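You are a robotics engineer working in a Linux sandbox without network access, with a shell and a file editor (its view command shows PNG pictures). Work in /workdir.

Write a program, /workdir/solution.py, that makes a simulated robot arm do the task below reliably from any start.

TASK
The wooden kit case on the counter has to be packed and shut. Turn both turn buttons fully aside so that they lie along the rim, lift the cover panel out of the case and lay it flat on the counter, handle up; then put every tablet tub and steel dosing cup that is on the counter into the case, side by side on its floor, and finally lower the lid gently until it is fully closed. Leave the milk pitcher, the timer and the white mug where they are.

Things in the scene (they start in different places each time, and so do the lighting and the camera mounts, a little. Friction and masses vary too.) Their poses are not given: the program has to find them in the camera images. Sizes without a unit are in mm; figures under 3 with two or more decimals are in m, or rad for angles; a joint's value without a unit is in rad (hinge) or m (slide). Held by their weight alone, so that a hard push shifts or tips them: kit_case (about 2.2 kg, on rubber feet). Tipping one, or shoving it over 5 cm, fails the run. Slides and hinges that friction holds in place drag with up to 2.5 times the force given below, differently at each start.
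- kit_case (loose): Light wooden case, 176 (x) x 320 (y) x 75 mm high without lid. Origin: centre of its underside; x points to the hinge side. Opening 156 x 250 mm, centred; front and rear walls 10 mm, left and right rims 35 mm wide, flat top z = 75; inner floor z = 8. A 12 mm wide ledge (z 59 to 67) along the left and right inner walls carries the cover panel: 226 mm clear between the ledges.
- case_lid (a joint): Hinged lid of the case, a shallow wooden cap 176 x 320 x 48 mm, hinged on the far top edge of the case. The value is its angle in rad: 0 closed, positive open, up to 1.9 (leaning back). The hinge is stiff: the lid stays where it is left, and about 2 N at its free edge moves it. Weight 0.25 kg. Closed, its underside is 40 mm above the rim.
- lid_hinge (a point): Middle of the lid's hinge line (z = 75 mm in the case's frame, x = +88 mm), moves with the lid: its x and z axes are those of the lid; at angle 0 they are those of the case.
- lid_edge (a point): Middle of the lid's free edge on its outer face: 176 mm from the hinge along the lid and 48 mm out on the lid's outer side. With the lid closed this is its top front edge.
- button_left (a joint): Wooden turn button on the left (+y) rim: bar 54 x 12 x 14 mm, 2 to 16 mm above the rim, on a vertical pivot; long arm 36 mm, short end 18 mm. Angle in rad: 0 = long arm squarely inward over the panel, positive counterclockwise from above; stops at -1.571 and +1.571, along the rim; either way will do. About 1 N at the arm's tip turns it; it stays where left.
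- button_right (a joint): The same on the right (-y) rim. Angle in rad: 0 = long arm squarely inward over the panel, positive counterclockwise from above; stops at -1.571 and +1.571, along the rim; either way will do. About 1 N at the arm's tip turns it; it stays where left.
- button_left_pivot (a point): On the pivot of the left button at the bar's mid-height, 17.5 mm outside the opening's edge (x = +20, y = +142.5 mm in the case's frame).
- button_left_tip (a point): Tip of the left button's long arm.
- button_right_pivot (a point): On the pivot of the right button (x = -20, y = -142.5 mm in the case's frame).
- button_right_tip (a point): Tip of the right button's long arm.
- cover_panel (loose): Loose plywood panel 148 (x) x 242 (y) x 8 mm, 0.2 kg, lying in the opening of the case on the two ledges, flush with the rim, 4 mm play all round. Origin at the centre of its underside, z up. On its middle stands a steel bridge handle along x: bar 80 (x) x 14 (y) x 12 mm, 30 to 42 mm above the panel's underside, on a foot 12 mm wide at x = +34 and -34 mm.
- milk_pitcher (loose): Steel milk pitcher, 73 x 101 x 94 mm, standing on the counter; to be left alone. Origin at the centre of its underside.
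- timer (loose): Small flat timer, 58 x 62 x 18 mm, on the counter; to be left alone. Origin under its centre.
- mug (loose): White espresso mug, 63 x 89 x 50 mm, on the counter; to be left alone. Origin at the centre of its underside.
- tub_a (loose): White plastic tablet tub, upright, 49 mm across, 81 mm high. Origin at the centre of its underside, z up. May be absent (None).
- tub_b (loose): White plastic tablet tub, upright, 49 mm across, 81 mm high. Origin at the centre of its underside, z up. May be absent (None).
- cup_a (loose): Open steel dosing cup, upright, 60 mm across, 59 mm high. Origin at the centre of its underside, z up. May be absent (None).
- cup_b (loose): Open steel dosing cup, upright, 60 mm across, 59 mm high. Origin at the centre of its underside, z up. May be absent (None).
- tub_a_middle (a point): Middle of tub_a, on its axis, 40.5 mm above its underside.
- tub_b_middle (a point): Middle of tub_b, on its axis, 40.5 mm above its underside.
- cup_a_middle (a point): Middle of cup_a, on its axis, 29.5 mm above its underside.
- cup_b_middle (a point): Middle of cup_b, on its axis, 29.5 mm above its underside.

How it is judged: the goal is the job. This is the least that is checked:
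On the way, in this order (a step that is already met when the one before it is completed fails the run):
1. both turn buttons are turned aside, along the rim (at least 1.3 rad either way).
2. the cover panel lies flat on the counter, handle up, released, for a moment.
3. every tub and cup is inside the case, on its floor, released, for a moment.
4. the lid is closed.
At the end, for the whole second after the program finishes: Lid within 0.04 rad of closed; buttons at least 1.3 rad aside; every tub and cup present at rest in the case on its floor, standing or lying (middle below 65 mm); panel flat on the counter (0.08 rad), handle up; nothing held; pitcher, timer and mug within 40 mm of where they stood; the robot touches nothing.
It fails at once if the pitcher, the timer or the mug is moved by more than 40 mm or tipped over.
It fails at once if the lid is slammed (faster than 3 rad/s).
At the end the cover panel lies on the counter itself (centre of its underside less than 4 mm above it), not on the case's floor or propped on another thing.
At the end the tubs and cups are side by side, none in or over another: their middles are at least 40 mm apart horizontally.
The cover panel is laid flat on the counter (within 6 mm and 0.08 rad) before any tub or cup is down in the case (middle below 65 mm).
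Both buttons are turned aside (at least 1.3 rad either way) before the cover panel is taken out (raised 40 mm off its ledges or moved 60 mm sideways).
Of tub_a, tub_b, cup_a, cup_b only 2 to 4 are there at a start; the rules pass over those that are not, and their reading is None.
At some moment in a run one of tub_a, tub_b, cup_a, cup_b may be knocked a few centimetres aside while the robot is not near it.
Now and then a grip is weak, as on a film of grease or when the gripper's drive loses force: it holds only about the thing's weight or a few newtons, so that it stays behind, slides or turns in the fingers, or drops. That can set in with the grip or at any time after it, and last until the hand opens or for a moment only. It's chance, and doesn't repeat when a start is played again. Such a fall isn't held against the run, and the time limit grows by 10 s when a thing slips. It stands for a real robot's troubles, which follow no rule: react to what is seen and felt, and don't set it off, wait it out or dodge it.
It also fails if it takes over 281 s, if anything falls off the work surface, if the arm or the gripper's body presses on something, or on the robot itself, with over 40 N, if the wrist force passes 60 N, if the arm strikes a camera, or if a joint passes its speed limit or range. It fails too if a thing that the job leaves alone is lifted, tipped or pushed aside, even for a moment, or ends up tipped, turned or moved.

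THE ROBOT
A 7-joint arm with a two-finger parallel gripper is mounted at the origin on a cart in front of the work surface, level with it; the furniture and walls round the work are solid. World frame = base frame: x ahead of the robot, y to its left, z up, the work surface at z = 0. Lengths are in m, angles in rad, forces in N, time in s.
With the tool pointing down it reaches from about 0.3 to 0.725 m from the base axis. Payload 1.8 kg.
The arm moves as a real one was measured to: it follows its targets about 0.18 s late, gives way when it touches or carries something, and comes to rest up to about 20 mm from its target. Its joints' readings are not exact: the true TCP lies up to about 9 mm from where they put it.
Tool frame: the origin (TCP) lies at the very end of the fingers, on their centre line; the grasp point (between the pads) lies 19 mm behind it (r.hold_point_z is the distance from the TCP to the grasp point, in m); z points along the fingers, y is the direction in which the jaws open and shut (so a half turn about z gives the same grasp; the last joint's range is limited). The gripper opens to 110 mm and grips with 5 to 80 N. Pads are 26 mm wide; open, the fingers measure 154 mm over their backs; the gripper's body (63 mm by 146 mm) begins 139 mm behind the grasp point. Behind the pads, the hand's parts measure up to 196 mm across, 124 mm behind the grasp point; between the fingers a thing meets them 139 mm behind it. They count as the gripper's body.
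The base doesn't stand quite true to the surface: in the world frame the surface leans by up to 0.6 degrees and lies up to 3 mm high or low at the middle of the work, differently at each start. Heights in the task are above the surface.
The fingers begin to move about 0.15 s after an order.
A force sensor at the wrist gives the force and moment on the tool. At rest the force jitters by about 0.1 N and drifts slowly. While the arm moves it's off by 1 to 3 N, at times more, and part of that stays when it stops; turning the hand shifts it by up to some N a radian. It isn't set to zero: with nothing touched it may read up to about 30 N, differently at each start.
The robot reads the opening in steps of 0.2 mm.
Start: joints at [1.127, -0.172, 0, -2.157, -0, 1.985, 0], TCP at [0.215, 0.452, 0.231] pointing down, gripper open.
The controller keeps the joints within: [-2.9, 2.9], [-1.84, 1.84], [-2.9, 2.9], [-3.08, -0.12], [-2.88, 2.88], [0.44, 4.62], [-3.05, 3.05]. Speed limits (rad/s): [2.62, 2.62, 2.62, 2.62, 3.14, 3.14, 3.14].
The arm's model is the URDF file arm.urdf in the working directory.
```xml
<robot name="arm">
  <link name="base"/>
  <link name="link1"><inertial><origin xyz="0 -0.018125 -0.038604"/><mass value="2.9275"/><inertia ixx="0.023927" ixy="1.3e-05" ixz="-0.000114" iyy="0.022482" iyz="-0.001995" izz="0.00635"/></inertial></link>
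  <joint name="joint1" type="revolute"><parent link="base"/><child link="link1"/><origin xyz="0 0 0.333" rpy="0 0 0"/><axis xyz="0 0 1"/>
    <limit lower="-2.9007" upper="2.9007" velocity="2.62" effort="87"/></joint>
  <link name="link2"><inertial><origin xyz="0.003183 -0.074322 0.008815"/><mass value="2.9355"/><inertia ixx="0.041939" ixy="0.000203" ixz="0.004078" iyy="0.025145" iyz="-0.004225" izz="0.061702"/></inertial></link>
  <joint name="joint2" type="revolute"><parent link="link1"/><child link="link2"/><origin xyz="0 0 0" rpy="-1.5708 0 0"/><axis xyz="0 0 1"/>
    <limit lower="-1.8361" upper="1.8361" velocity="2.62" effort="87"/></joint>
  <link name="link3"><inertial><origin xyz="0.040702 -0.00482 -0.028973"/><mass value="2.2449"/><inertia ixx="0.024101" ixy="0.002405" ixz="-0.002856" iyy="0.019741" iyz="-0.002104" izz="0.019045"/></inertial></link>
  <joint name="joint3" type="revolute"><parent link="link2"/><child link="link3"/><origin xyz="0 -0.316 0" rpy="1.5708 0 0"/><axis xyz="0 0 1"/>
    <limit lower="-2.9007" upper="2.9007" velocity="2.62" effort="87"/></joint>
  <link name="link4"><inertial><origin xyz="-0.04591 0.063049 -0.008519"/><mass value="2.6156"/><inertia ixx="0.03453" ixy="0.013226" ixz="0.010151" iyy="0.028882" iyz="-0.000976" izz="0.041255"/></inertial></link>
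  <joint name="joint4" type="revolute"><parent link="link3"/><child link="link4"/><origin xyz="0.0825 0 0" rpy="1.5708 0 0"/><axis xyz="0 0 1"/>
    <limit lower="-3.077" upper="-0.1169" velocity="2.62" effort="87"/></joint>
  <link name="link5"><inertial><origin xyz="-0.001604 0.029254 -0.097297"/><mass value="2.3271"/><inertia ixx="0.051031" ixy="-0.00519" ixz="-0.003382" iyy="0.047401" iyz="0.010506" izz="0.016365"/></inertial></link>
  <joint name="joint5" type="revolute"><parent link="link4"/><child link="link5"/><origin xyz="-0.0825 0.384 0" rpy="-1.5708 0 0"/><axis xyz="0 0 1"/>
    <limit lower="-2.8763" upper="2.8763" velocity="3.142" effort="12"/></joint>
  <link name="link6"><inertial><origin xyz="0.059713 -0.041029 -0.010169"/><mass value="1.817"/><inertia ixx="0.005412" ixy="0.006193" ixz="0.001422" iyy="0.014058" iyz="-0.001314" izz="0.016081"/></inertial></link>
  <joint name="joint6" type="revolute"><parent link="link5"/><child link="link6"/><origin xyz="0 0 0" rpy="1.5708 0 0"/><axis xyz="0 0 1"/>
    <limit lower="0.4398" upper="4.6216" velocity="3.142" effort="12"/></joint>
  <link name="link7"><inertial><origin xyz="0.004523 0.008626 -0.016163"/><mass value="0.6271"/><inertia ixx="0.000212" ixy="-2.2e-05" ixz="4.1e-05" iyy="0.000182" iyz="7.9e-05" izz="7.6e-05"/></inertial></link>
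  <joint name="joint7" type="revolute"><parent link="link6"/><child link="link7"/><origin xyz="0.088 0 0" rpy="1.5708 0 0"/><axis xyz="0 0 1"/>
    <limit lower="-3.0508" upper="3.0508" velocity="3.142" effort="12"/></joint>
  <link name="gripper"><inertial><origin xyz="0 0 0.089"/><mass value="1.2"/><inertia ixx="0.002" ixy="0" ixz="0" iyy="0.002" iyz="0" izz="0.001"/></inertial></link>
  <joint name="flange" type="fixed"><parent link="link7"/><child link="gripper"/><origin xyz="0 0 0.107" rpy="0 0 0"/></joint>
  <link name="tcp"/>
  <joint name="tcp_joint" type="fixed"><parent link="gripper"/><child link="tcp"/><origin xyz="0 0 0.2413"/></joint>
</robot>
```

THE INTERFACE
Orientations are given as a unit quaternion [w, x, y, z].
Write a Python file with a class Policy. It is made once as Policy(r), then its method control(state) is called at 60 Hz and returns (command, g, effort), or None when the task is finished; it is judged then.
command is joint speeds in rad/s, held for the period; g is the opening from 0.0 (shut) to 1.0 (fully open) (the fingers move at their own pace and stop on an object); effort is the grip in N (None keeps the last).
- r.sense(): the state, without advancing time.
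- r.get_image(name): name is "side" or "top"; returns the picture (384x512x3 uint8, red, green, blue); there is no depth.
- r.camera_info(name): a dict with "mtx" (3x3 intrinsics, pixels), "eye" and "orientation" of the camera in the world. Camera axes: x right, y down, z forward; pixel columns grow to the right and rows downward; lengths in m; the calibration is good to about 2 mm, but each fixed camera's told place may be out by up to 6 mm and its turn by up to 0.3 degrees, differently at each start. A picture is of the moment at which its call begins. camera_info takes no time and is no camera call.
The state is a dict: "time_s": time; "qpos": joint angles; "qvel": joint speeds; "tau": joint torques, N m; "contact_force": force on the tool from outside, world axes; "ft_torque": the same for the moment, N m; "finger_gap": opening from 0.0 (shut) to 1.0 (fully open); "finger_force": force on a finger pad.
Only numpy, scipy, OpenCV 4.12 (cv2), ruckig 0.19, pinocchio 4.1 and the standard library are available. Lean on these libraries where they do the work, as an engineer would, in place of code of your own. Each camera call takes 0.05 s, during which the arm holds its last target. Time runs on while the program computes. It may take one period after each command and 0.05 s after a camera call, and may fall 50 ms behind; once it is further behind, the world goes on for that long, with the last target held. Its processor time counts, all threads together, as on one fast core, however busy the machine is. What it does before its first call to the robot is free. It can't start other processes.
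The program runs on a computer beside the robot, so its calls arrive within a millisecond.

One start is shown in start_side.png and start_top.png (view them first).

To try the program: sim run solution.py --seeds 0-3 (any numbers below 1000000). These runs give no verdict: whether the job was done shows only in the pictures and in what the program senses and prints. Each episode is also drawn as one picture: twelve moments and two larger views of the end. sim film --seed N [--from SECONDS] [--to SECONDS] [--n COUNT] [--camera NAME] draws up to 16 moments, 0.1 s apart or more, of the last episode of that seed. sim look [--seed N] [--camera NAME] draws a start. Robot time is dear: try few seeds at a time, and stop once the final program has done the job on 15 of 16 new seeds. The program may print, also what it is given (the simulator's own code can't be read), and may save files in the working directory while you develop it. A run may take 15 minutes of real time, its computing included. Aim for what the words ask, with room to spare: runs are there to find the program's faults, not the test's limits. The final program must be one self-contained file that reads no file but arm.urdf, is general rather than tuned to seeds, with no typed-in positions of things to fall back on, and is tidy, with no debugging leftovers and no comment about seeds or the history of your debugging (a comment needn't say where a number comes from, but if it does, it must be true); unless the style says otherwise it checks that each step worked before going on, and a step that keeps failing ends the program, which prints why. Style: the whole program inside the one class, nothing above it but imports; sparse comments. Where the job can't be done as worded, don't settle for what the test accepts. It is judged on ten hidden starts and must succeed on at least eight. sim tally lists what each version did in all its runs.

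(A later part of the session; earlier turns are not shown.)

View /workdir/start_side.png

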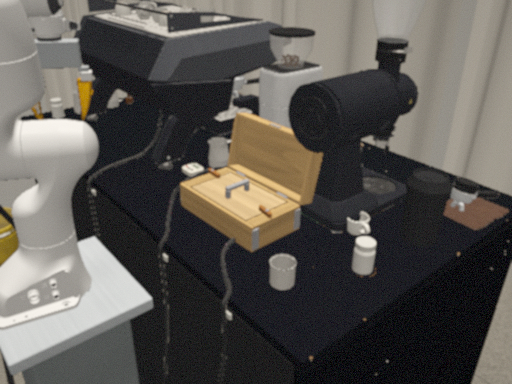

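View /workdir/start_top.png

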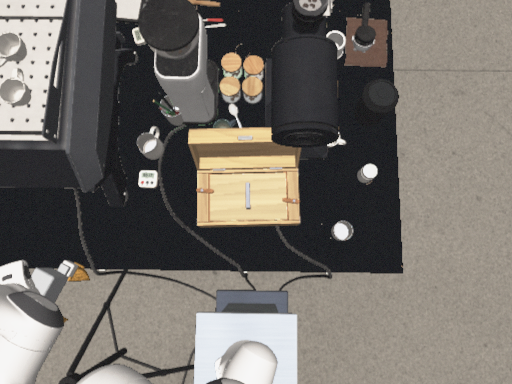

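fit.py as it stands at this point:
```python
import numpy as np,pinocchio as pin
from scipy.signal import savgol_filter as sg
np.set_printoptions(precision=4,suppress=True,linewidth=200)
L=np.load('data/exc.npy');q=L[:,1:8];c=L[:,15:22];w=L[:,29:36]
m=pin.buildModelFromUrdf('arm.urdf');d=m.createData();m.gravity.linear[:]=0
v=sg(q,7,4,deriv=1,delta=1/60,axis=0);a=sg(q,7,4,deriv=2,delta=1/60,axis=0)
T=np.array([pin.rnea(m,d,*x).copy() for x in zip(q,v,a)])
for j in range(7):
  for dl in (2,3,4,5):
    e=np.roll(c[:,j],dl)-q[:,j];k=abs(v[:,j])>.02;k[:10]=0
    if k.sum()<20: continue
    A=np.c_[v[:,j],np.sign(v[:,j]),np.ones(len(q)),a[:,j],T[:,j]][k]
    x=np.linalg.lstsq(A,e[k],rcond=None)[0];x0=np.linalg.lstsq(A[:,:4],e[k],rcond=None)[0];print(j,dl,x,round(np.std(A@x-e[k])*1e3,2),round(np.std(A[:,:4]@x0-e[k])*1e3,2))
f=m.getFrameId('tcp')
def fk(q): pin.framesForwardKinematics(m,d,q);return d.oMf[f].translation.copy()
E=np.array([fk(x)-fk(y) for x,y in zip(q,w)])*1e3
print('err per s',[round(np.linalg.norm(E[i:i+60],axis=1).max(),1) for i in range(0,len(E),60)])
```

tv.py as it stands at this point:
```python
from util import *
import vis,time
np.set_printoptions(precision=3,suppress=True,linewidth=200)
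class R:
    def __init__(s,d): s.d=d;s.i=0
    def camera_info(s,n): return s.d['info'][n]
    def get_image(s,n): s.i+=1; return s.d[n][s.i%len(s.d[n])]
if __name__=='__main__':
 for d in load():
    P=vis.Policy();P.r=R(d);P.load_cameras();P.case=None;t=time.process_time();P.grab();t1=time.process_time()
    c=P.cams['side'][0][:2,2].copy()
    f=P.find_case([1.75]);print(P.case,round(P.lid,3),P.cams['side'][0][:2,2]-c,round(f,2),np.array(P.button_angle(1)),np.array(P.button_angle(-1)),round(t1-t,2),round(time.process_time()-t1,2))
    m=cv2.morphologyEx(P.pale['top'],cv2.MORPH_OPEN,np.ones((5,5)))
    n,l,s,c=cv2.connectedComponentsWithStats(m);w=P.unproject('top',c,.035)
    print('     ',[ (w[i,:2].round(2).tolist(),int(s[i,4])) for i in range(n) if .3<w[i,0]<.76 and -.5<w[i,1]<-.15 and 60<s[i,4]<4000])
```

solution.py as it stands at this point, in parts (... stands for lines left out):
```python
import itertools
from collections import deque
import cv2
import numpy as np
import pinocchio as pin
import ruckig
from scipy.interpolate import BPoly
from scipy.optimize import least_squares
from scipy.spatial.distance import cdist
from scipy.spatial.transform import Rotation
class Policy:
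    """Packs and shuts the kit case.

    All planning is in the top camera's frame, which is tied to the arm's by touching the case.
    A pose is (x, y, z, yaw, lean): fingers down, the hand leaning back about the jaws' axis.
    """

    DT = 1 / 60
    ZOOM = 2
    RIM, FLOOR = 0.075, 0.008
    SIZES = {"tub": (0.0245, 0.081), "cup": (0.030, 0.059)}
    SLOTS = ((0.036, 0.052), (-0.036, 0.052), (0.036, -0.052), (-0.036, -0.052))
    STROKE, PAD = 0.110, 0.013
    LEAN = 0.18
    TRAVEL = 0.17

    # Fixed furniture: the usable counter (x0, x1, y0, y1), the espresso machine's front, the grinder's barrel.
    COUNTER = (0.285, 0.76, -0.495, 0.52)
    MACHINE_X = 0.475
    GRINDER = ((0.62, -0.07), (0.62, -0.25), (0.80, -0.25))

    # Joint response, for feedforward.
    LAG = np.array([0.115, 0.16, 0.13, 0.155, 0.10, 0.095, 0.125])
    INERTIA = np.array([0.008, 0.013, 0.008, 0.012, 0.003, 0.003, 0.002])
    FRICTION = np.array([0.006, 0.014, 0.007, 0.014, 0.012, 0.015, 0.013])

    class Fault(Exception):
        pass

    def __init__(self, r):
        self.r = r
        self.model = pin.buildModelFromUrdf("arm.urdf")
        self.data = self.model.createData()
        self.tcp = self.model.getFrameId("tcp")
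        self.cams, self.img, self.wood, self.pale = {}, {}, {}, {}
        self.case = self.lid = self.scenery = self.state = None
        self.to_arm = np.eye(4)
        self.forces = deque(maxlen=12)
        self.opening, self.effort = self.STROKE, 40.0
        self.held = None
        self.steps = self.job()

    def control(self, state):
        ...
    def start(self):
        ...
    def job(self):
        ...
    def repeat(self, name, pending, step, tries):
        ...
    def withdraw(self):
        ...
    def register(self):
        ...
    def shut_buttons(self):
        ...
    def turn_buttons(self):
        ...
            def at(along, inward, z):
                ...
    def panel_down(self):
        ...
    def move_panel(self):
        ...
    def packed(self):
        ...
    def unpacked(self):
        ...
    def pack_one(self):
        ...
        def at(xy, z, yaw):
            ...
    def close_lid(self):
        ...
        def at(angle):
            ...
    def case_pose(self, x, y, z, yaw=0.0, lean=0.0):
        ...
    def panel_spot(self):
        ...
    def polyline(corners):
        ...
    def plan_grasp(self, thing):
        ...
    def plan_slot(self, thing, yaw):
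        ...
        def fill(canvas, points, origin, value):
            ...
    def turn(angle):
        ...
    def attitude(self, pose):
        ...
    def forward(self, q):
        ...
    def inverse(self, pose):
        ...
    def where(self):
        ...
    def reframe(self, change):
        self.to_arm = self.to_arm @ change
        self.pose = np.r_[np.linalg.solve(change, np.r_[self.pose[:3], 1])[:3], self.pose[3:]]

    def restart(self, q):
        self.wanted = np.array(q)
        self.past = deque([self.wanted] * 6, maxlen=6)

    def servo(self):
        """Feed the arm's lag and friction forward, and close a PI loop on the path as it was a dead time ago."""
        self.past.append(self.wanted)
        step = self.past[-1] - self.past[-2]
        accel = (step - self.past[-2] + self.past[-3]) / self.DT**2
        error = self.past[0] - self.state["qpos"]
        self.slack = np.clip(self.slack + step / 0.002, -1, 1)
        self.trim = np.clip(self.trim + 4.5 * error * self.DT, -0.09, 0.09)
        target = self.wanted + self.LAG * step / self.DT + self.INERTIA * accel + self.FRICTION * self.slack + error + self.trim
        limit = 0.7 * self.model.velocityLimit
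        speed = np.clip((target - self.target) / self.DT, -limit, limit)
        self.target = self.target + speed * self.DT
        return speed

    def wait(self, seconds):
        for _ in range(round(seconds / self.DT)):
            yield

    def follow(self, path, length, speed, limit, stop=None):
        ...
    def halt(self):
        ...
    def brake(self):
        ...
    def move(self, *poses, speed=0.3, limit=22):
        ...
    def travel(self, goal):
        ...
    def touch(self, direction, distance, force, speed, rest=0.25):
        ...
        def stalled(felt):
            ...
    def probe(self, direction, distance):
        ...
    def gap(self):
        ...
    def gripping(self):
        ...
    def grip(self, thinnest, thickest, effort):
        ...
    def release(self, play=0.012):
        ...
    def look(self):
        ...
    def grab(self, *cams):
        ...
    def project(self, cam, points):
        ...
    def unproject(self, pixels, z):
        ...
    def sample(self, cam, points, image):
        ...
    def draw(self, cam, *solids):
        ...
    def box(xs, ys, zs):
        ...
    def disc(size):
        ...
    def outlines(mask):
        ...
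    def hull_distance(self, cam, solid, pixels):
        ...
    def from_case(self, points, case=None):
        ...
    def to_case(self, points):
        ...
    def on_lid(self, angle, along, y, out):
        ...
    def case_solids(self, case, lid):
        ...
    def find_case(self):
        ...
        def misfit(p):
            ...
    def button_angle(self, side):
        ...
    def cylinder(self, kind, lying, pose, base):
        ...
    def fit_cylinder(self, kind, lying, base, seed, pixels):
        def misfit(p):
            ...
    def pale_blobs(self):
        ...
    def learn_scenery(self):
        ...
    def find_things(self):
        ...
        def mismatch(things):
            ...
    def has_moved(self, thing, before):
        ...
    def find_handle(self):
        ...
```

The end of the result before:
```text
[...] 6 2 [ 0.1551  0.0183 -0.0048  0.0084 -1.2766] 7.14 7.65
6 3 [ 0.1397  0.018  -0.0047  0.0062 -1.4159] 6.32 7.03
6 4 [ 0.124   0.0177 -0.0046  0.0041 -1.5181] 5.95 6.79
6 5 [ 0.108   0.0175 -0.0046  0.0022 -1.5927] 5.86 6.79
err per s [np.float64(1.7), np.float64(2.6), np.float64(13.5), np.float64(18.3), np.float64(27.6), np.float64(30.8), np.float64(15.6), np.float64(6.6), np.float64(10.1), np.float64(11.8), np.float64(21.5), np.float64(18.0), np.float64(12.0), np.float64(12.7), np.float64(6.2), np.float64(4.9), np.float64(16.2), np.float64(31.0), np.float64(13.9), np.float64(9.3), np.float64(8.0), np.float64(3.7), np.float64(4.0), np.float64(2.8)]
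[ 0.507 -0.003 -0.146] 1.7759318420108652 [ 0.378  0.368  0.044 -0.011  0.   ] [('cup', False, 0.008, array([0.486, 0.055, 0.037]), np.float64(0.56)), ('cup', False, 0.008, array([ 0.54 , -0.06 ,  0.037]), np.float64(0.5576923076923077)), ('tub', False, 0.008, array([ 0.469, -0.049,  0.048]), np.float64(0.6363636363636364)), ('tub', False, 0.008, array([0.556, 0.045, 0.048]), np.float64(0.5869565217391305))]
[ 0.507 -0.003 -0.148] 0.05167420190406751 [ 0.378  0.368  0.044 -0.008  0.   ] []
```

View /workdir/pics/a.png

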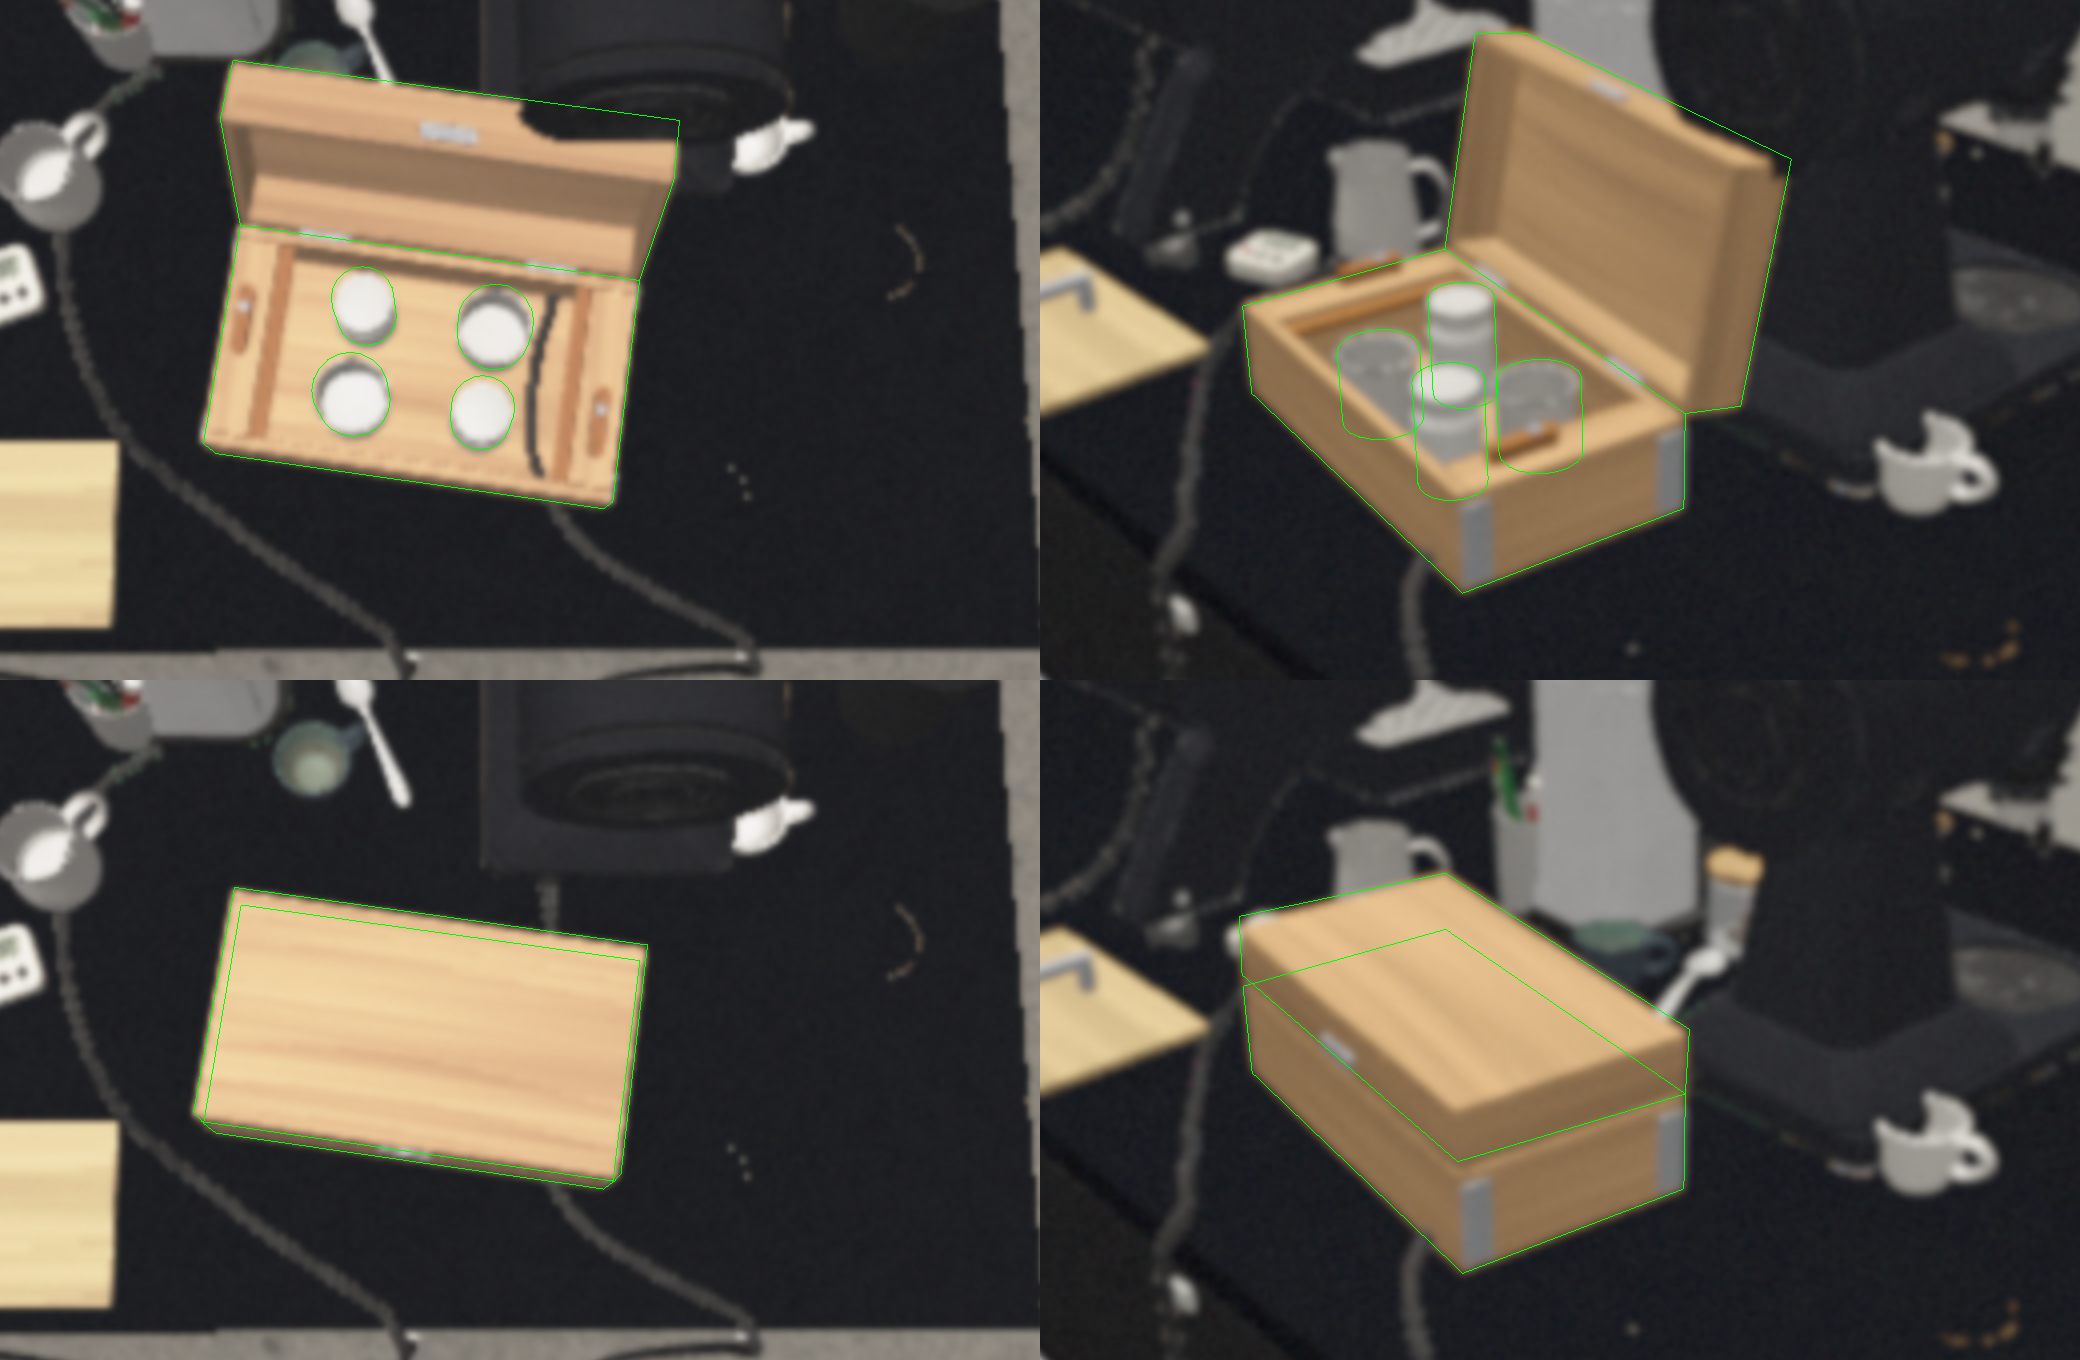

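```bash
cd /workdir; cat >> fit.py <<'E'
np.set_printoptions(precision=0)
for i in range(235,345,2): print(i,'ref',(w[i,[1,3,5]]-w[235,[1,3,5]])*1e3,'cmd',(c[i,[1,3,5]]-w[235,[1,3,5]])*1e3,'q',(q[i,[1,3,5]]-w[235,[1,3,5]])*1e3,'err',(q[i]-w[i])[[1,3,5]]*1e3,E[i],(L[i,36:43]-L[235,36:43])[[1,3,5]]*10)
E
python3 fit.py | tail -56
```

```text
err per s [np.float64(1.7), np.float64(2.6), np.float64(13.5), np.float64(18.3), np.float64(27.6), np.float64(30.8), np.float64(15.6), np.float64(6.6), np.float64(10.1), np.float64(11.8), np.float64(21.5), np.float64(18.0), np.float64(12.0), np.float64(12.7), np.float64(6.2), np.float64(4.9), np.float64(16.2), np.float64(31.0), np.float64(13.9), np.float64(9.3), np.float64(8.0), np.float64(3.7), np.float64(4.0), np.float64(2.8)]
235 ref [0. 0. 0.] cmd [ -3.   3. -15.] q [-0. -1. 11.] err [-0. -1. 11.] [3. 0. 2.] [0. 0. 0.]
237 ref [-0.  0. -0.] cmd [-14.  11. -28.] q [ 1. -2. 11.] err [ 1. -2. 11.] [2. 0. 0.] [-4.  3.  0.]
239 ref [-0.  0. -0.] cmd [-31.  23. -51.] q [ 2. -3. 11.] err [ 2. -3. 12.] [ 2.  0. -1.] [-11.  10.   1.]
241 ref [-1.  0. -1.] cmd [-58.  42. -69.] q [ 3. -3. 11.] err [ 4. -4. 12.] [ 1.  0. -2.] [-23.  21.   2.]
243 ref [-2.  1. -3.] cmd [-72.  61. -84.] q [ 3. -3. 10.] err [ 5. -4. 13.] [ 1.  0. -3.] [-39.  36.   1.]
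245 ref [-4.  3. -7.] cmd [ -87.   72. -103.] q [ 2. -1.  6.] err [ 6. -4. 13.] [ 1.  0. -3.] [-63.  56.   5.]
247 ref [ -7.   5. -12.] cmd [-100.   82. -123.] q [-1.  4.  1.] err [ 6. -1. 13.] [ 3.  0. -1.] [-77.  71.   8.]
249 ref [-12.   8. -20.] cmd [-109.   88. -144.] q [-6. 13. -6.] err [ 6.  4. 14.] [6. 0. 1.] [-73.  64.   5.]
251 ref [-18.  13. -31.] cmd [-117.   91. -165.] q [-13.  24. -17.] err [ 5. 11. 14.] [9. 0. 5.] [-66.  53.   3.]
253 ref [-25.  19. -44.] cmd [-122.   92. -185.] q [-22.  38. -32.] err [ 3. 19. 12.] [13.  0. 10.] [-50.  36.  -0.]
255 ref [-33.  26. -58.] cmd [-126.   91. -201.] q [-33.  52. -51.] err [-0. 27.  7.] [15.  0. 15.] [-32.  20.  -2.]
257 ref [-41.  34. -75.] cmd [-127.   90. -214.] q [-45.  66. -74.] err [-4. 33.  1.] [17.  0. 19.] [-13.   6.  -4.]
259 ref [-50.  42. -92.] cmd [-126.   88. -223.] q [-58.  78. -99.] err [-9. 36. -7.] [16.  0. 22.] [ 4. -4. -5.]
261 ref [ -58.   51. -110.] cmd [-124.   88. -229.] q [ -71.   88. -124.] err [-13.  37. -14.] [15.  0. 23.] [ 20. -10.  -5.]
263 ref [ -66.   61. -127.] cmd [-119.   90. -233.] q [ -84.   95. -147.] err [-17.  34. -20.] [12.  0. 23.] [ 33. -11.  -4.]
265 ref [ -74.   70. -145.] cmd [-114.   93. -236.] q [ -95.   98. -167.] err [-21.  28. -23.] [ 8.  0. 21.] [42. -8. -3.]
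267 ref [ -81.   80. -161.] cmd [-108.   99. -240.] q [-105.   99. -184.] err [-23.  19. -22.] [ 4.  0. 18.] [47. -3. -2.]
269 ref [ -88.   89. -177.] cmd [-102.  105. -243.] q [-111.   98. -197.] err [-24.   9. -21.] [ 0.  0. 13.] [46.  2.  0.]
271 ref [ -93.   98. -191.] cmd [ -97.  109. -244.] q [-116.   98. -208.] err [-22.   0. -17.] [-3. -0.  8.] [43.  7.  1.]
273 ref [ -98.  105. -203.] cmd [ -95.  115. -246.] q [-117.   98. -215.] err [-19.  -7. -12.] [-5.  0.  3.] [37. 12.  1.]
275 ref [-101.  111. -212.] cmd [ -96.  122. -249.] q [-116.   98. -220.] err [-15. -14.  -7.] [-7.  0. -1.] [34. 17.  1.]
277 ref [-104.  116. -219.] cmd [ -98.  130. -253.] q [-115.   98. -222.] err [-11. -18.  -3.] [-8.  0. -5.] [29. 23.  1.]
279 ref [-105.  119. -224.] cmd [-101.  136. -256.] q [-112.   98. -223.] err [ -7. -21.   1.] [-8.  0. -8.] [19. 34.  2.]
281 ref [-106.  121. -227.] cmd [-104.  143. -259.] q [-110.   98. -223.] err [ -4. -23.   4.] [ -8.   0. -10.] [11. 44.  3.]
283 ref [-107.  122. -229.] cmd [-107.  149. -262.] q [-109.   99. -223.] err [ -2. -23.   6.] [ -8.   0. -11.] [ 4. 50.  4.]
285 ref [-107.  123. -230.] cmd [-110.  154. -265.] q [-107.  101. -223.] err [ -0. -22.   7.] [ -7.   0. -10.] [ 1. 52.  4.]
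287 ref [-107.  123. -230.] cmd [-112.  155. -266.] q [-107.  104. -223.] err [  0. -19.   7.] [-6.  0. -9.] [-0. 52.  3.]
289 ref [-107.  123. -230.] cmd [-112.  154. -267.] q [-107.  108. -223.] err [  1. -15.   7.] [-4.  0. -7.] [-1. 49.  2.]
291 ref [-107.  123. -230.] cmd [-112.  152. -268.] q [-107.  113. -224.] err [  0. -10.   6.] [-2.  0. -4.] [ 1. 42.  0.]
293 ref [-107.  123. -230.] cmd [-112.  147. -268.] q [-107.  119. -226.] err [ 0. -3.  4.] [-0.  0. -1.] [ 6. 32. -1.]
295 ref [-107.  123. -230.] cmd [-112.  141. -266.] q [-107.  125. -228.] err [1. 2. 2.] [2. 0. 1.] [10. 25. -2.]
297 ref [-107.  123. -230.] cmd [-111.  133. -262.] q [-107.  130. -231.] err [ 1.  8. -1.] [3. 0. 4.] [14. 19. -3.]
299 ref [-107.  123. -230.] cmd [-107.  120. -252.] q [-107.  134. -234.] err [ 0. 11. -4.] [3. 0. 5.] [17. 15. -3.]
301 ref [-107.  123. -230.] cmd [-101.  103. -234.] q [-107.  136. -236.] err [ 0. 13. -6.] [4. 0. 6.] [20. 12. -3.]
303 ref [-107.  122. -229.] cmd [ -90.   80. -207.] q [-107.  136. -238.] err [ 0. 13. -8.] [3. 0. 6.] [27.  4. -2.]
305 ref [-107.  121. -228.] cmd [ -73.   60. -193.] q [-106.  134. -238.] err [  0.  12. -10.] [2. 0. 5.] [36. -5. -1.]
307 ref [-106.  120. -226.] cmd [ -57.   47. -176.] q [-106.  130. -238.] err [ -0.  10. -13.] [0. 0. 3.] [ 48. -15.   4.]
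309 ref [-104.  117. -221.] cmd [ -47.   34. -154.] q [-104.  123. -238.] err [ -0.   6. -17.] [-3.  0.  1.] [ 62. -27.   6.]
311 ref [-102.  113. -215.] cmd [ -39.   28. -129.] q [-101.  113. -237.] err [  1.  -0. -22.] [-7.  0. -4.] [ 65. -23.  10.]
313 ref [ -99.  107. -206.] cmd [ -31.   26. -103.] q [ -97.  100. -232.] err [  2.  -7. -26.] [-12.   0.  -9.] [ 55. -11.  13.]
315 ref [ -95.  100. -195.] cmd [-25.  26. -79.] q [ -90.   85. -221.] err [  5. -15. -26.] [-16.   0. -14.] [40.  6. 16.]
317 ref [ -90.   92. -182.] cmd [-19.  28. -59.] q [ -81.   70. -204.] err [  9. -22. -22.] [-19.   0. -19.] [22. 22. 18.]
319 ref [ -84.   83. -167.] cmd [-16.  30. -43.] q [ -71.   55. -181.] err [ 13. -28. -14.] [-20.   0. -22.] [ 6. 35. 19.]
321 ref [ -77.   74. -151.] cmd [-13.  33. -33.] q [ -59.   43. -155.] err [ 17. -31.  -4.] [-19.   0. -24.] [-9. 43. 19.]
323 ref [ -69.   64. -133.] cmd [-13.  34. -26.] q [ -48.   34. -128.] err [ 21. -31.   5.] [-17.  -0. -25.] [-20.  46.  18.]
325 ref [ -61.   55. -116.] cmd [-13.  33. -20.] q [ -37.   27. -104.] err [ 24. -27.  12.] [-13.   0. -23.] [-28.  45.  17.]
327 ref [-53.  45. -98.] cmd [-15.  29. -15.] q [-27.  24. -82.] err [ 26. -21.  16.] [-10.   0. -20.] [-33.  39.  16.]
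329 ref [-44.  36. -81.] cmd [-17.  23.  -9.] q [-18.  24. -65.] err [ 26. -13.  15.] [ -6.   0. -16.] [-34.  33.  15.]
331 ref [-36.  28. -64.] cmd [-20.  16.  -2.] q [-12.  24. -51.] err [24. -4. 13.] [ -2.   0. -12.] [-31.  28.  13.]
333 ref [-27.  21. -49.] cmd [-23.  10.   3.] q [ -8.  24. -40.] err [20.  3.  9.] [ 1.  0. -7.] [-27.  22.  13.]
335 ref [-20.  15. -35.] cmd [-26.   5.   7.] q [ -5.  24. -32.] err [15.  9.  3.] [ 3.  0. -2.] [-23.  15.  14.]
337 ref [-14.  10. -24.] cmd [-24.  -2.  13.] q [ -5.  24. -26.] err [ 9. 14. -3.] [5. 0. 2.] [-19.   9.  14.]
339 ref [ -9.   6. -15.] cmd [-20.  -9.  19.] q [ -5.  24. -22.] err [ 4. 18. -8.] [6. 0. 6.] [-18.   5.  14.]
341 ref [-5.  3. -8.] cmd [-16. -15.  23.] q [ -5.  24. -19.] err [  0.  21. -10.] [7. 0. 9.] [-13.  -3.  13.]
343 ref [-2.  2. -4.] cmd [-12. -20.  26.] q [ -5.  23. -16.] err [ -2.  22. -12.] [ 8.  0. 10.] [-7. -9. 12.]
```

```bash
cd /workdir; cat > fit2.py <<'E'
import numpy as np,pinocchio as pin
from scipy.signal import savgol_filter as sg, lfilter
np.set_printoptions(precision=4,suppress=True,linewidth=200)
L=np.load('data/exc.npy');q=L[:,1:8];c=L[:,15:22];w=L[:,29:36];tau=L[:,36:43];vm=L[:,8:15]
m=pin.buildModelFromUrdf('arm.urdf');d=m.createData()
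g=np.array([pin.computeGeneralizedGravity(m,d,x).copy() for x in q]);m.gravity.linear[:]=0
v=sg(q,7,4,deriv=1,delta=1/60,axis=0);a=sg(q,7,4,deriv=2,delta=1/60,axis=0)
T=np.array([pin.rnea(m,d,*x).copy() for x in zip(q,v,a)])
for j in (0,1,3,4,5,6):
  R=[];R2=[]
  for dl in range(0,9):
   for tf in (1e-3,.01,.02,.035,.05,.08):
    al=np.exp(-1/60/tf);cf=lfilter([1-al],[1,-al],c[:,j]-c[0,j])+c[0,j]
    e=np.roll(cf,dl)-q[:,j];k=np.arange(len(q))>10
    A=np.c_[e,v[:,j],np.ones(len(q))][k];y=(tau-g)[k,j]
    x=np.linalg.lstsq(A,y,rcond=None)[0];R.append((np.std(A@x-y),dl,tf,x,np.std(y)))
    k&=abs(v[:,j])>.02
    A=np.c_[v[:,j],np.sign(v[:,j]),np.ones(len(q)),a[:,j],T[:,j]][k]
    x=np.linalg.lstsq(A,e[k],rcond=None)[0];R2.append((np.std(A@x-e[k])*1e3,dl,tf,x))
  print(j,*sorted(R,key=lambda r:r[0])[0])
  for r in sorted(R2,key=lambda r:r[0])[:3]:print('     ',*r)
E
python3 fit2.py
```

```text
0 0.5052296635057325 2 0.001 [ 69.6878 -10.761   -0.2422] 0.9467077886453353
      4.565411856106929 3 0.08 [ 0.0723  0.0065  0.0002 -0.0019  0.0059]
      4.581099903256466 4 0.08 [ 0.056   0.0063  0.0001 -0.003   0.0059]
      4.610075331579601 2 0.08 [ 0.0884  0.0066  0.0002 -0.0006  0.0059]
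1 1.003472856460123 4 0.001 [ 81.7952 -14.8935  -0.686 ] 1.826188782088964
      6.696632686438588 5 0.08 [ 0.1065  0.0088 -0.0078  0.0024  0.0022]
      6.717530959816732 4 0.08 [ 0.1198  0.0094 -0.0079  0.0041  0.0023]
      6.767590134107446 6 0.08 [ 0.0927  0.0082 -0.0078  0.0008  0.002 ]
3 1.149579887065463 3 0.001 [43.0564 -6.927   0.7701] 1.495347410822942
      9.105776822561857 7 0.08 [ 0.0769  0.0051 -0.0003  0.0008 -0.0004]
      9.124286386644842 6 0.08 [ 0.092   0.0055 -0.0003  0.0024 -0.0009]
      9.125740655424071 8 0.08 [ 0.0616  0.0046 -0.0003 -0.0006  0.0001]
4 0.10844759436625319 4 0.02 [39.5268 -3.5685 -0.039 ] 0.6731115431370447
      2.9161756271097623 3 0.01 [0.1112 0.0227 0.0022 0.0035 0.0282]
      2.9187367557049053 4 0.001 [0.1021 0.0224 0.0022 0.0023 0.0271]
      2.9200280111355137 3 0.001 [0.1141 0.0227 0.0022 0.0039 0.0285]
5 0.3026248588391041 8 0.05 [24.1731  0.977   0.1985] 0.7059189839801684
      8.024374100101667 1 0.08 [ 0.0918  0.0207 -0.0049  0.0051 -0.022 ]
      8.060410198653924 0 0.08 [ 0.1043  0.0212 -0.0051  0.006  -0.0271]
      8.095017057736051 2 0.05 [ 0.1042  0.0211 -0.0049  0.0052 -0.0235]
6 0.10593481112663787 3 0.05 [16.3031 -1.5914  0.0436] 0.28130156550498825
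      5.576928044179895 2 0.08 [ 0.086   0.0168 -0.0045  0.0027 -1.3556]
      5.577099250684162 3 0.08 [ 0.07    0.0164 -0.0044  0.0013 -1.3739]
      5.675695470229659 4 0.08 [ 0.0539  0.0161 -0.0044  0.0002 -1.3642]
```

```bash
cd /workdir; cat > fit3.py <<'E'
import numpy as np,pinocchio as pin
from scipy.signal import savgol_filter as sg, lfilter
np.set_printoptions(precision=3,suppress=True,linewidth=200)
L=np.load('data/exc.npy');q=L[:,1:8];c=L[:,15:22];w=L[:,29:36];tau=L[:,36:43];vm=L[:,8:15]
m=pin.buildModelFromUrdf('arm.urdf');d=m.createData()
g=np.array([pin.computeGeneralizedGravity(m,d,x).copy() for x in q]);m.gravity.linear[:]=0
v=sg(q,7,4,deriv=1,delta=1/60,axis=0);a=sg(q,7,4,deriv=2,delta=1/60,axis=0)
T=np.array([pin.rnea(m,d,*x).copy() for x in zip(q,v,a)])
def cols(J,e):
    return np.c_[np.diag(e),J[:3].T@J[:3]@e,J[3:].T@J[3:]@e]
for fr in('gripper','tcp'):
 Js=[pin.computeFrameJacobian(m,d,x,m.getFrameId(fr),pin.LOCAL_WORLD_ALIGNED).copy() for x in q];R=[]
 for dl in range(1,7):
  for tf in (1e-3,.015,.03,.05):
    al=np.exp(-1/60/tf);cf=lfilter([1-al],[1,-al],c-c[0],axis=0)+c[0];e=np.roll(cf,dl,0)-q
    A=np.vstack([np.c_[cols(J,ei),-cols(J,vi),np.eye(7)] for J,ei,vi in list(zip(Js,e,vm))[10:]]);y=(tau-g)[10:].ravel()
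    x=np.linalg.lstsq(A,y,rcond=None)[0];R.append((np.std(A@x-y),dl,tf,x,(A@x-y).reshape(-1,7).std(0)))
 for r in sorted(R,key=lambda r:r[0])[:2]:print(fr,*r)
for j in range(7):
    k=abs(v[:,j])>.02
    if k.sum()<10: continue
    A=np.c_[a[:,j],v[:,j],np.sign(v[:,j]),np.ones(len(q)),T[:,j]][k];y=(tau-g)[k,j]
    x=np.linalg.lstsq(A,y,rcond=None)[0];print(j,x,np.std(A@x-y))
E
python3 fit3.py
```

```text
gripper 0.06669982714851186 4 0.015 [ 42.514  30.447  49.947  25.002  34.912  25.297  10.127 397.543  14.947   5.296   6.507   5.791   5.214   3.182   2.173   1.148  35.122   1.939  -0.144  -0.371  -0.191   0.222   0.002   0.053
   0.061] [0.065 0.12  0.05  0.089 0.013 0.042 0.009]
gripper 0.09285979604883575 5 0.001 [ 43.397  32.344  44.045  31.537  34.482  26.039  10.041 429.854  15.633   4.767   6.94    3.47    6.503   2.881   2.088   1.045  36.626   1.918  -0.14   -0.31   -0.19    0.182   0.003   0.046
   0.062] [0.072 0.163 0.077 0.133 0.029 0.058 0.029]
tcp 0.3163463246290035 4 0.001 [ 57.812  56.695  44.674  15.5    35.88   27.446  14.352 215.356   1.7     7.713   9.289 -21.057   3.479   2.843   3.648   1.724  17.927   0.269  -0.156  -0.48   -0.2     0.404   0.003   0.106
   0.041] [0.349 0.272 0.389 0.45  0.18  0.33  0.099]
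tcp 0.31947559732159614 4 0.015 [ 58.873  60.674  41.493  19.237  34.511  27.99   14.889 231.73    1.776   7.196   9.802 -22.582   4.195   2.408   3.555   1.674  18.871   0.279  -0.153  -0.426  -0.199   0.378   0.005   0.101
   0.043] [0.359 0.261 0.402 0.457 0.168 0.331 0.093]
0 [ 0.068 -0.36   0.881 -0.152  0.994] 0.21895799917208253
1 [ 0.206 -0.034  0.941 -1.278  0.922] 0.19641635625446763
3 [ 0.129 -0.121  0.756  0.802  0.934] 0.13112327033371265
4 [0.073 0.074 0.869 0.118 0.578] 0.03946475871417067
5 [ 0.032 -0.041  0.735  0.044  0.932] 0.061301621013535854
6 [ 0.033 -0.049  0.34   0.001 -0.555] 0.015269121699570913
```

```bash
cd /workdir; python3 - <<'E'
s=open('solution.py').read()
a=s.index('    # Joint response');b=s.index('    class Fault')
s=s[:a]+'''    # The arm's drive, for feedforward: springs and dampers in the joints and at the flange, and the joints' losses.
    STIFFNESS = (np.diag([40.0, 30, 50, 25, 35, 25, 10]), np.diag([400.0, 400, 400, 15, 15, 15]))
    DAMPING = (np.diag([4.6, 6.3, 5.4, 5.1, 3.1, 2.1, 1.1]), np.diag([35.0, 35, 35, 2, 2, 2]))
    ROTOR = np.array([0.07, 0.12, 0.1, 0.1, 0.06, 0.03, 0.03])
    FRICTION = np.array([0.65, 0.85, 0.6, 0.65, 0.7, 0.6, 0.3])

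'''+s[b:]
a=s.index('    def servo');b=s.index('        limit = 0.7')
s=s[:a]+'''    def servo(self):
        """Feed the arm's dynamics forward, and close a PI loop on the path as it was a dead time ago."""
        self.past.append(self.wanted)
        rate = (self.past[-1] - self.past[-2]) / self.DT
        accel = (self.past[-1] - 2 * self.past[-2] + self.past[-3]) / self.DT**2
        self.slack = np.clip(self.slack + rate * self.DT / 0.001, -1, 1)
        J = pin.computeFrameJacobian(self.model, self.data, self.wanted, self.flange, pin.LOCAL_WORLD_ALIGNED)
        K, D = (joints + J.T @ flange @ J for joints, flange in (self.STIFFNESS, self.DAMPING))
        torque = pin.rnea(self.model, self.data, self.wanted, rate, accel) + self.ROTOR * accel + D @ rate + self.FRICTION * self.slack
        error = self.past[0] - self.state["qpos"]
        self.trim = np.clip(self.trim + self.KI * error * self.DT, -0.09, 0.09)
        target = self.wanted + np.linalg.solve(K, torque) + self.KP*error + self.trim
'''+s[b:]
s=s.replace('''        self.data = self.model.createData()
        self.tcp = self.model.getFrameId("tcp")''','''        self.model.gravity = pin.Motion.Zero()
        self.data = self.model.createData()
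        self.tcp, self.flange = self.model.getFrameId("tcp"), self.model.getFrameId("gripper")''')
s=s.replace("    DT = 1 / 60\n","    DT = 1 / 60\n    KP, KI = 0.8, 4.0\n").replace("self.KP*error","self.KP * error")
open('solution.py','w').write(s)
E
cat > osim.py <<'E'
import numpy as np,pinocchio as pin,pickle,glob
from tv import R,load
src=open('solution.py').read()+open('exw.txt').read().replace("np.save('data/exc.npy',s.L)","pass")
G={};exec(src,G);D0=load()[0]
m=pin.buildModelFromUrdf('arm.urdf');d=m.createData();m.gravity=pin.Motion.Zero();F=m.getFrameId('gripper')
def run(kp,ki,fs,dl=4):
    P=G['Policy'](R(D0));P.KP,P.KI=kp,ki;q=D0['st']['qpos'].copy();v=0*q;c=q.copy();buf=[c]*(dl+1);cf=c.copy();E=[];sp=[]
    f=fs*np.array([.75,.95,.7,.75,.85,.73,.34]);b=np.array([0,.9,0,-.6,0,0,0]);n=0
    while 1:
        o=P.control(dict(time_s=n/60,qpos=q.copy(),qvel=v,contact_force=np.zeros(3),finger_gap=1));n+=1
        if o is None:break
        E.append(np.linalg.norm(P.forward(q)[0]-P.forward(P.past[0])[0]));sp.append(abs(P.past[-1]-P.past[0]).max()/5*60)
        c=c+o[0]/60;buf=buf[1:]+[c]
        J=pin.computeFrameJacobian(m,d,q,F,pin.LOCAL_WORLD_ALIGNED);K,D=(a+J.T@x@J for a,x in(P.STIFFNESS,P.DAMPING))
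        M=pin.crba(m,d,q)+np.diag(P.ROTOR);h=1/240
        for _ in range(4):
            cf=cf+(buf[0]-cf)*.35
            A=M+h*D+h*np.diag(f/np.maximum(abs(v),5e-4));v=np.linalg.solve(A,M@v+h*(K@(cf-q)+b));q=q+v*h
    E=np.array(E)*1e3;return E[60:].max(),np.percentile(E,90),np.median(E),E[60:][np.array(sp)[60:]<1e-4].max()
for kp,ki in((0,2),(.4,3),(.8,3),(.8,4),(1.2,4),(1.2,6),(1.6,5)):
    print(kp,ki,*[np.round(run(kp,ki,fs,dl),1) for fs,dl in((1,4),(.7,4),(1.4,4),(1,6))])
E
OMP_NUM_THREADS=1 python3 osim.py
```

```text
Traceback (most recent call last):
  File "/workdir/osim.py", line 21, in <module>
    print(kp,ki,*[np.round(run(kp,ki,fs,dl),1) for fs,dl in((1,4),(.7,4),(1.4,4),(1,6))])
                           ~~~^^^^^^^^^^^^^
  File "/workdir/osim.py", line 10, in run
    o=P.control(dict(time_s=n/60,qpos=q.copy(),qvel=v,contact_force=np.zeros(3),finger_gap=1));n+=1
  File "<string>", line 702, in control
KeyError: 'tau'
```

```bash
cd /workdir; sed -i 's/finger_gap=1)/finger_gap=1,tau=v)/' osim.py; OMP_NUM_THREADS=1 python3 osim.py; wc -l solution.py
```

```text
0 2 [4.8 3.4 1.7 3.9] [7.  5.  2.2 5.8] [7.2 5.  2.1 3. ] [9.7 7.5 4.8 7.8]
0.4 3 [5.4 2.9 1.4 4. ] [5.9 3.5 1.6 3.5] [7.6 4.  1.7 3.2] [10.3  6.2  4.1 10. ]
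0.8 3 [5.1 2.7 1.3 2.9] [5.8 2.7 1.5 2.5] [7.  3.6 1.6 2.2] [10.4  5.7  3.5  9.4]
0.8 4 [6.7 2.9 1.5 3.2] [5.9 3.1 1.7 2.9] [7.5 3.8 1.8 3.7] [10.9  6.5  4.  10.6]
1.2 4 [6.5 3.3 1.9 3.7] [5.8 3.5 2.  4.6] [6.8 3.8 2.2 3.5] [13.2  9.   5.3 11.1]
1.2 6 [8.5 6.1 3.3 8.5] [8.8 5.2 3.1 7.6] [14.5  6.7  3.7 10. ] [424.8 265.9  53.9 371.1]
1.6 5 [275.6 116.9   3.9 210. ] [274.5  32.8   4.1 189.1] [23.5  7.9  3.3 23.5] [552.8 357.8 232.4 503.7]
694 solution.py
```

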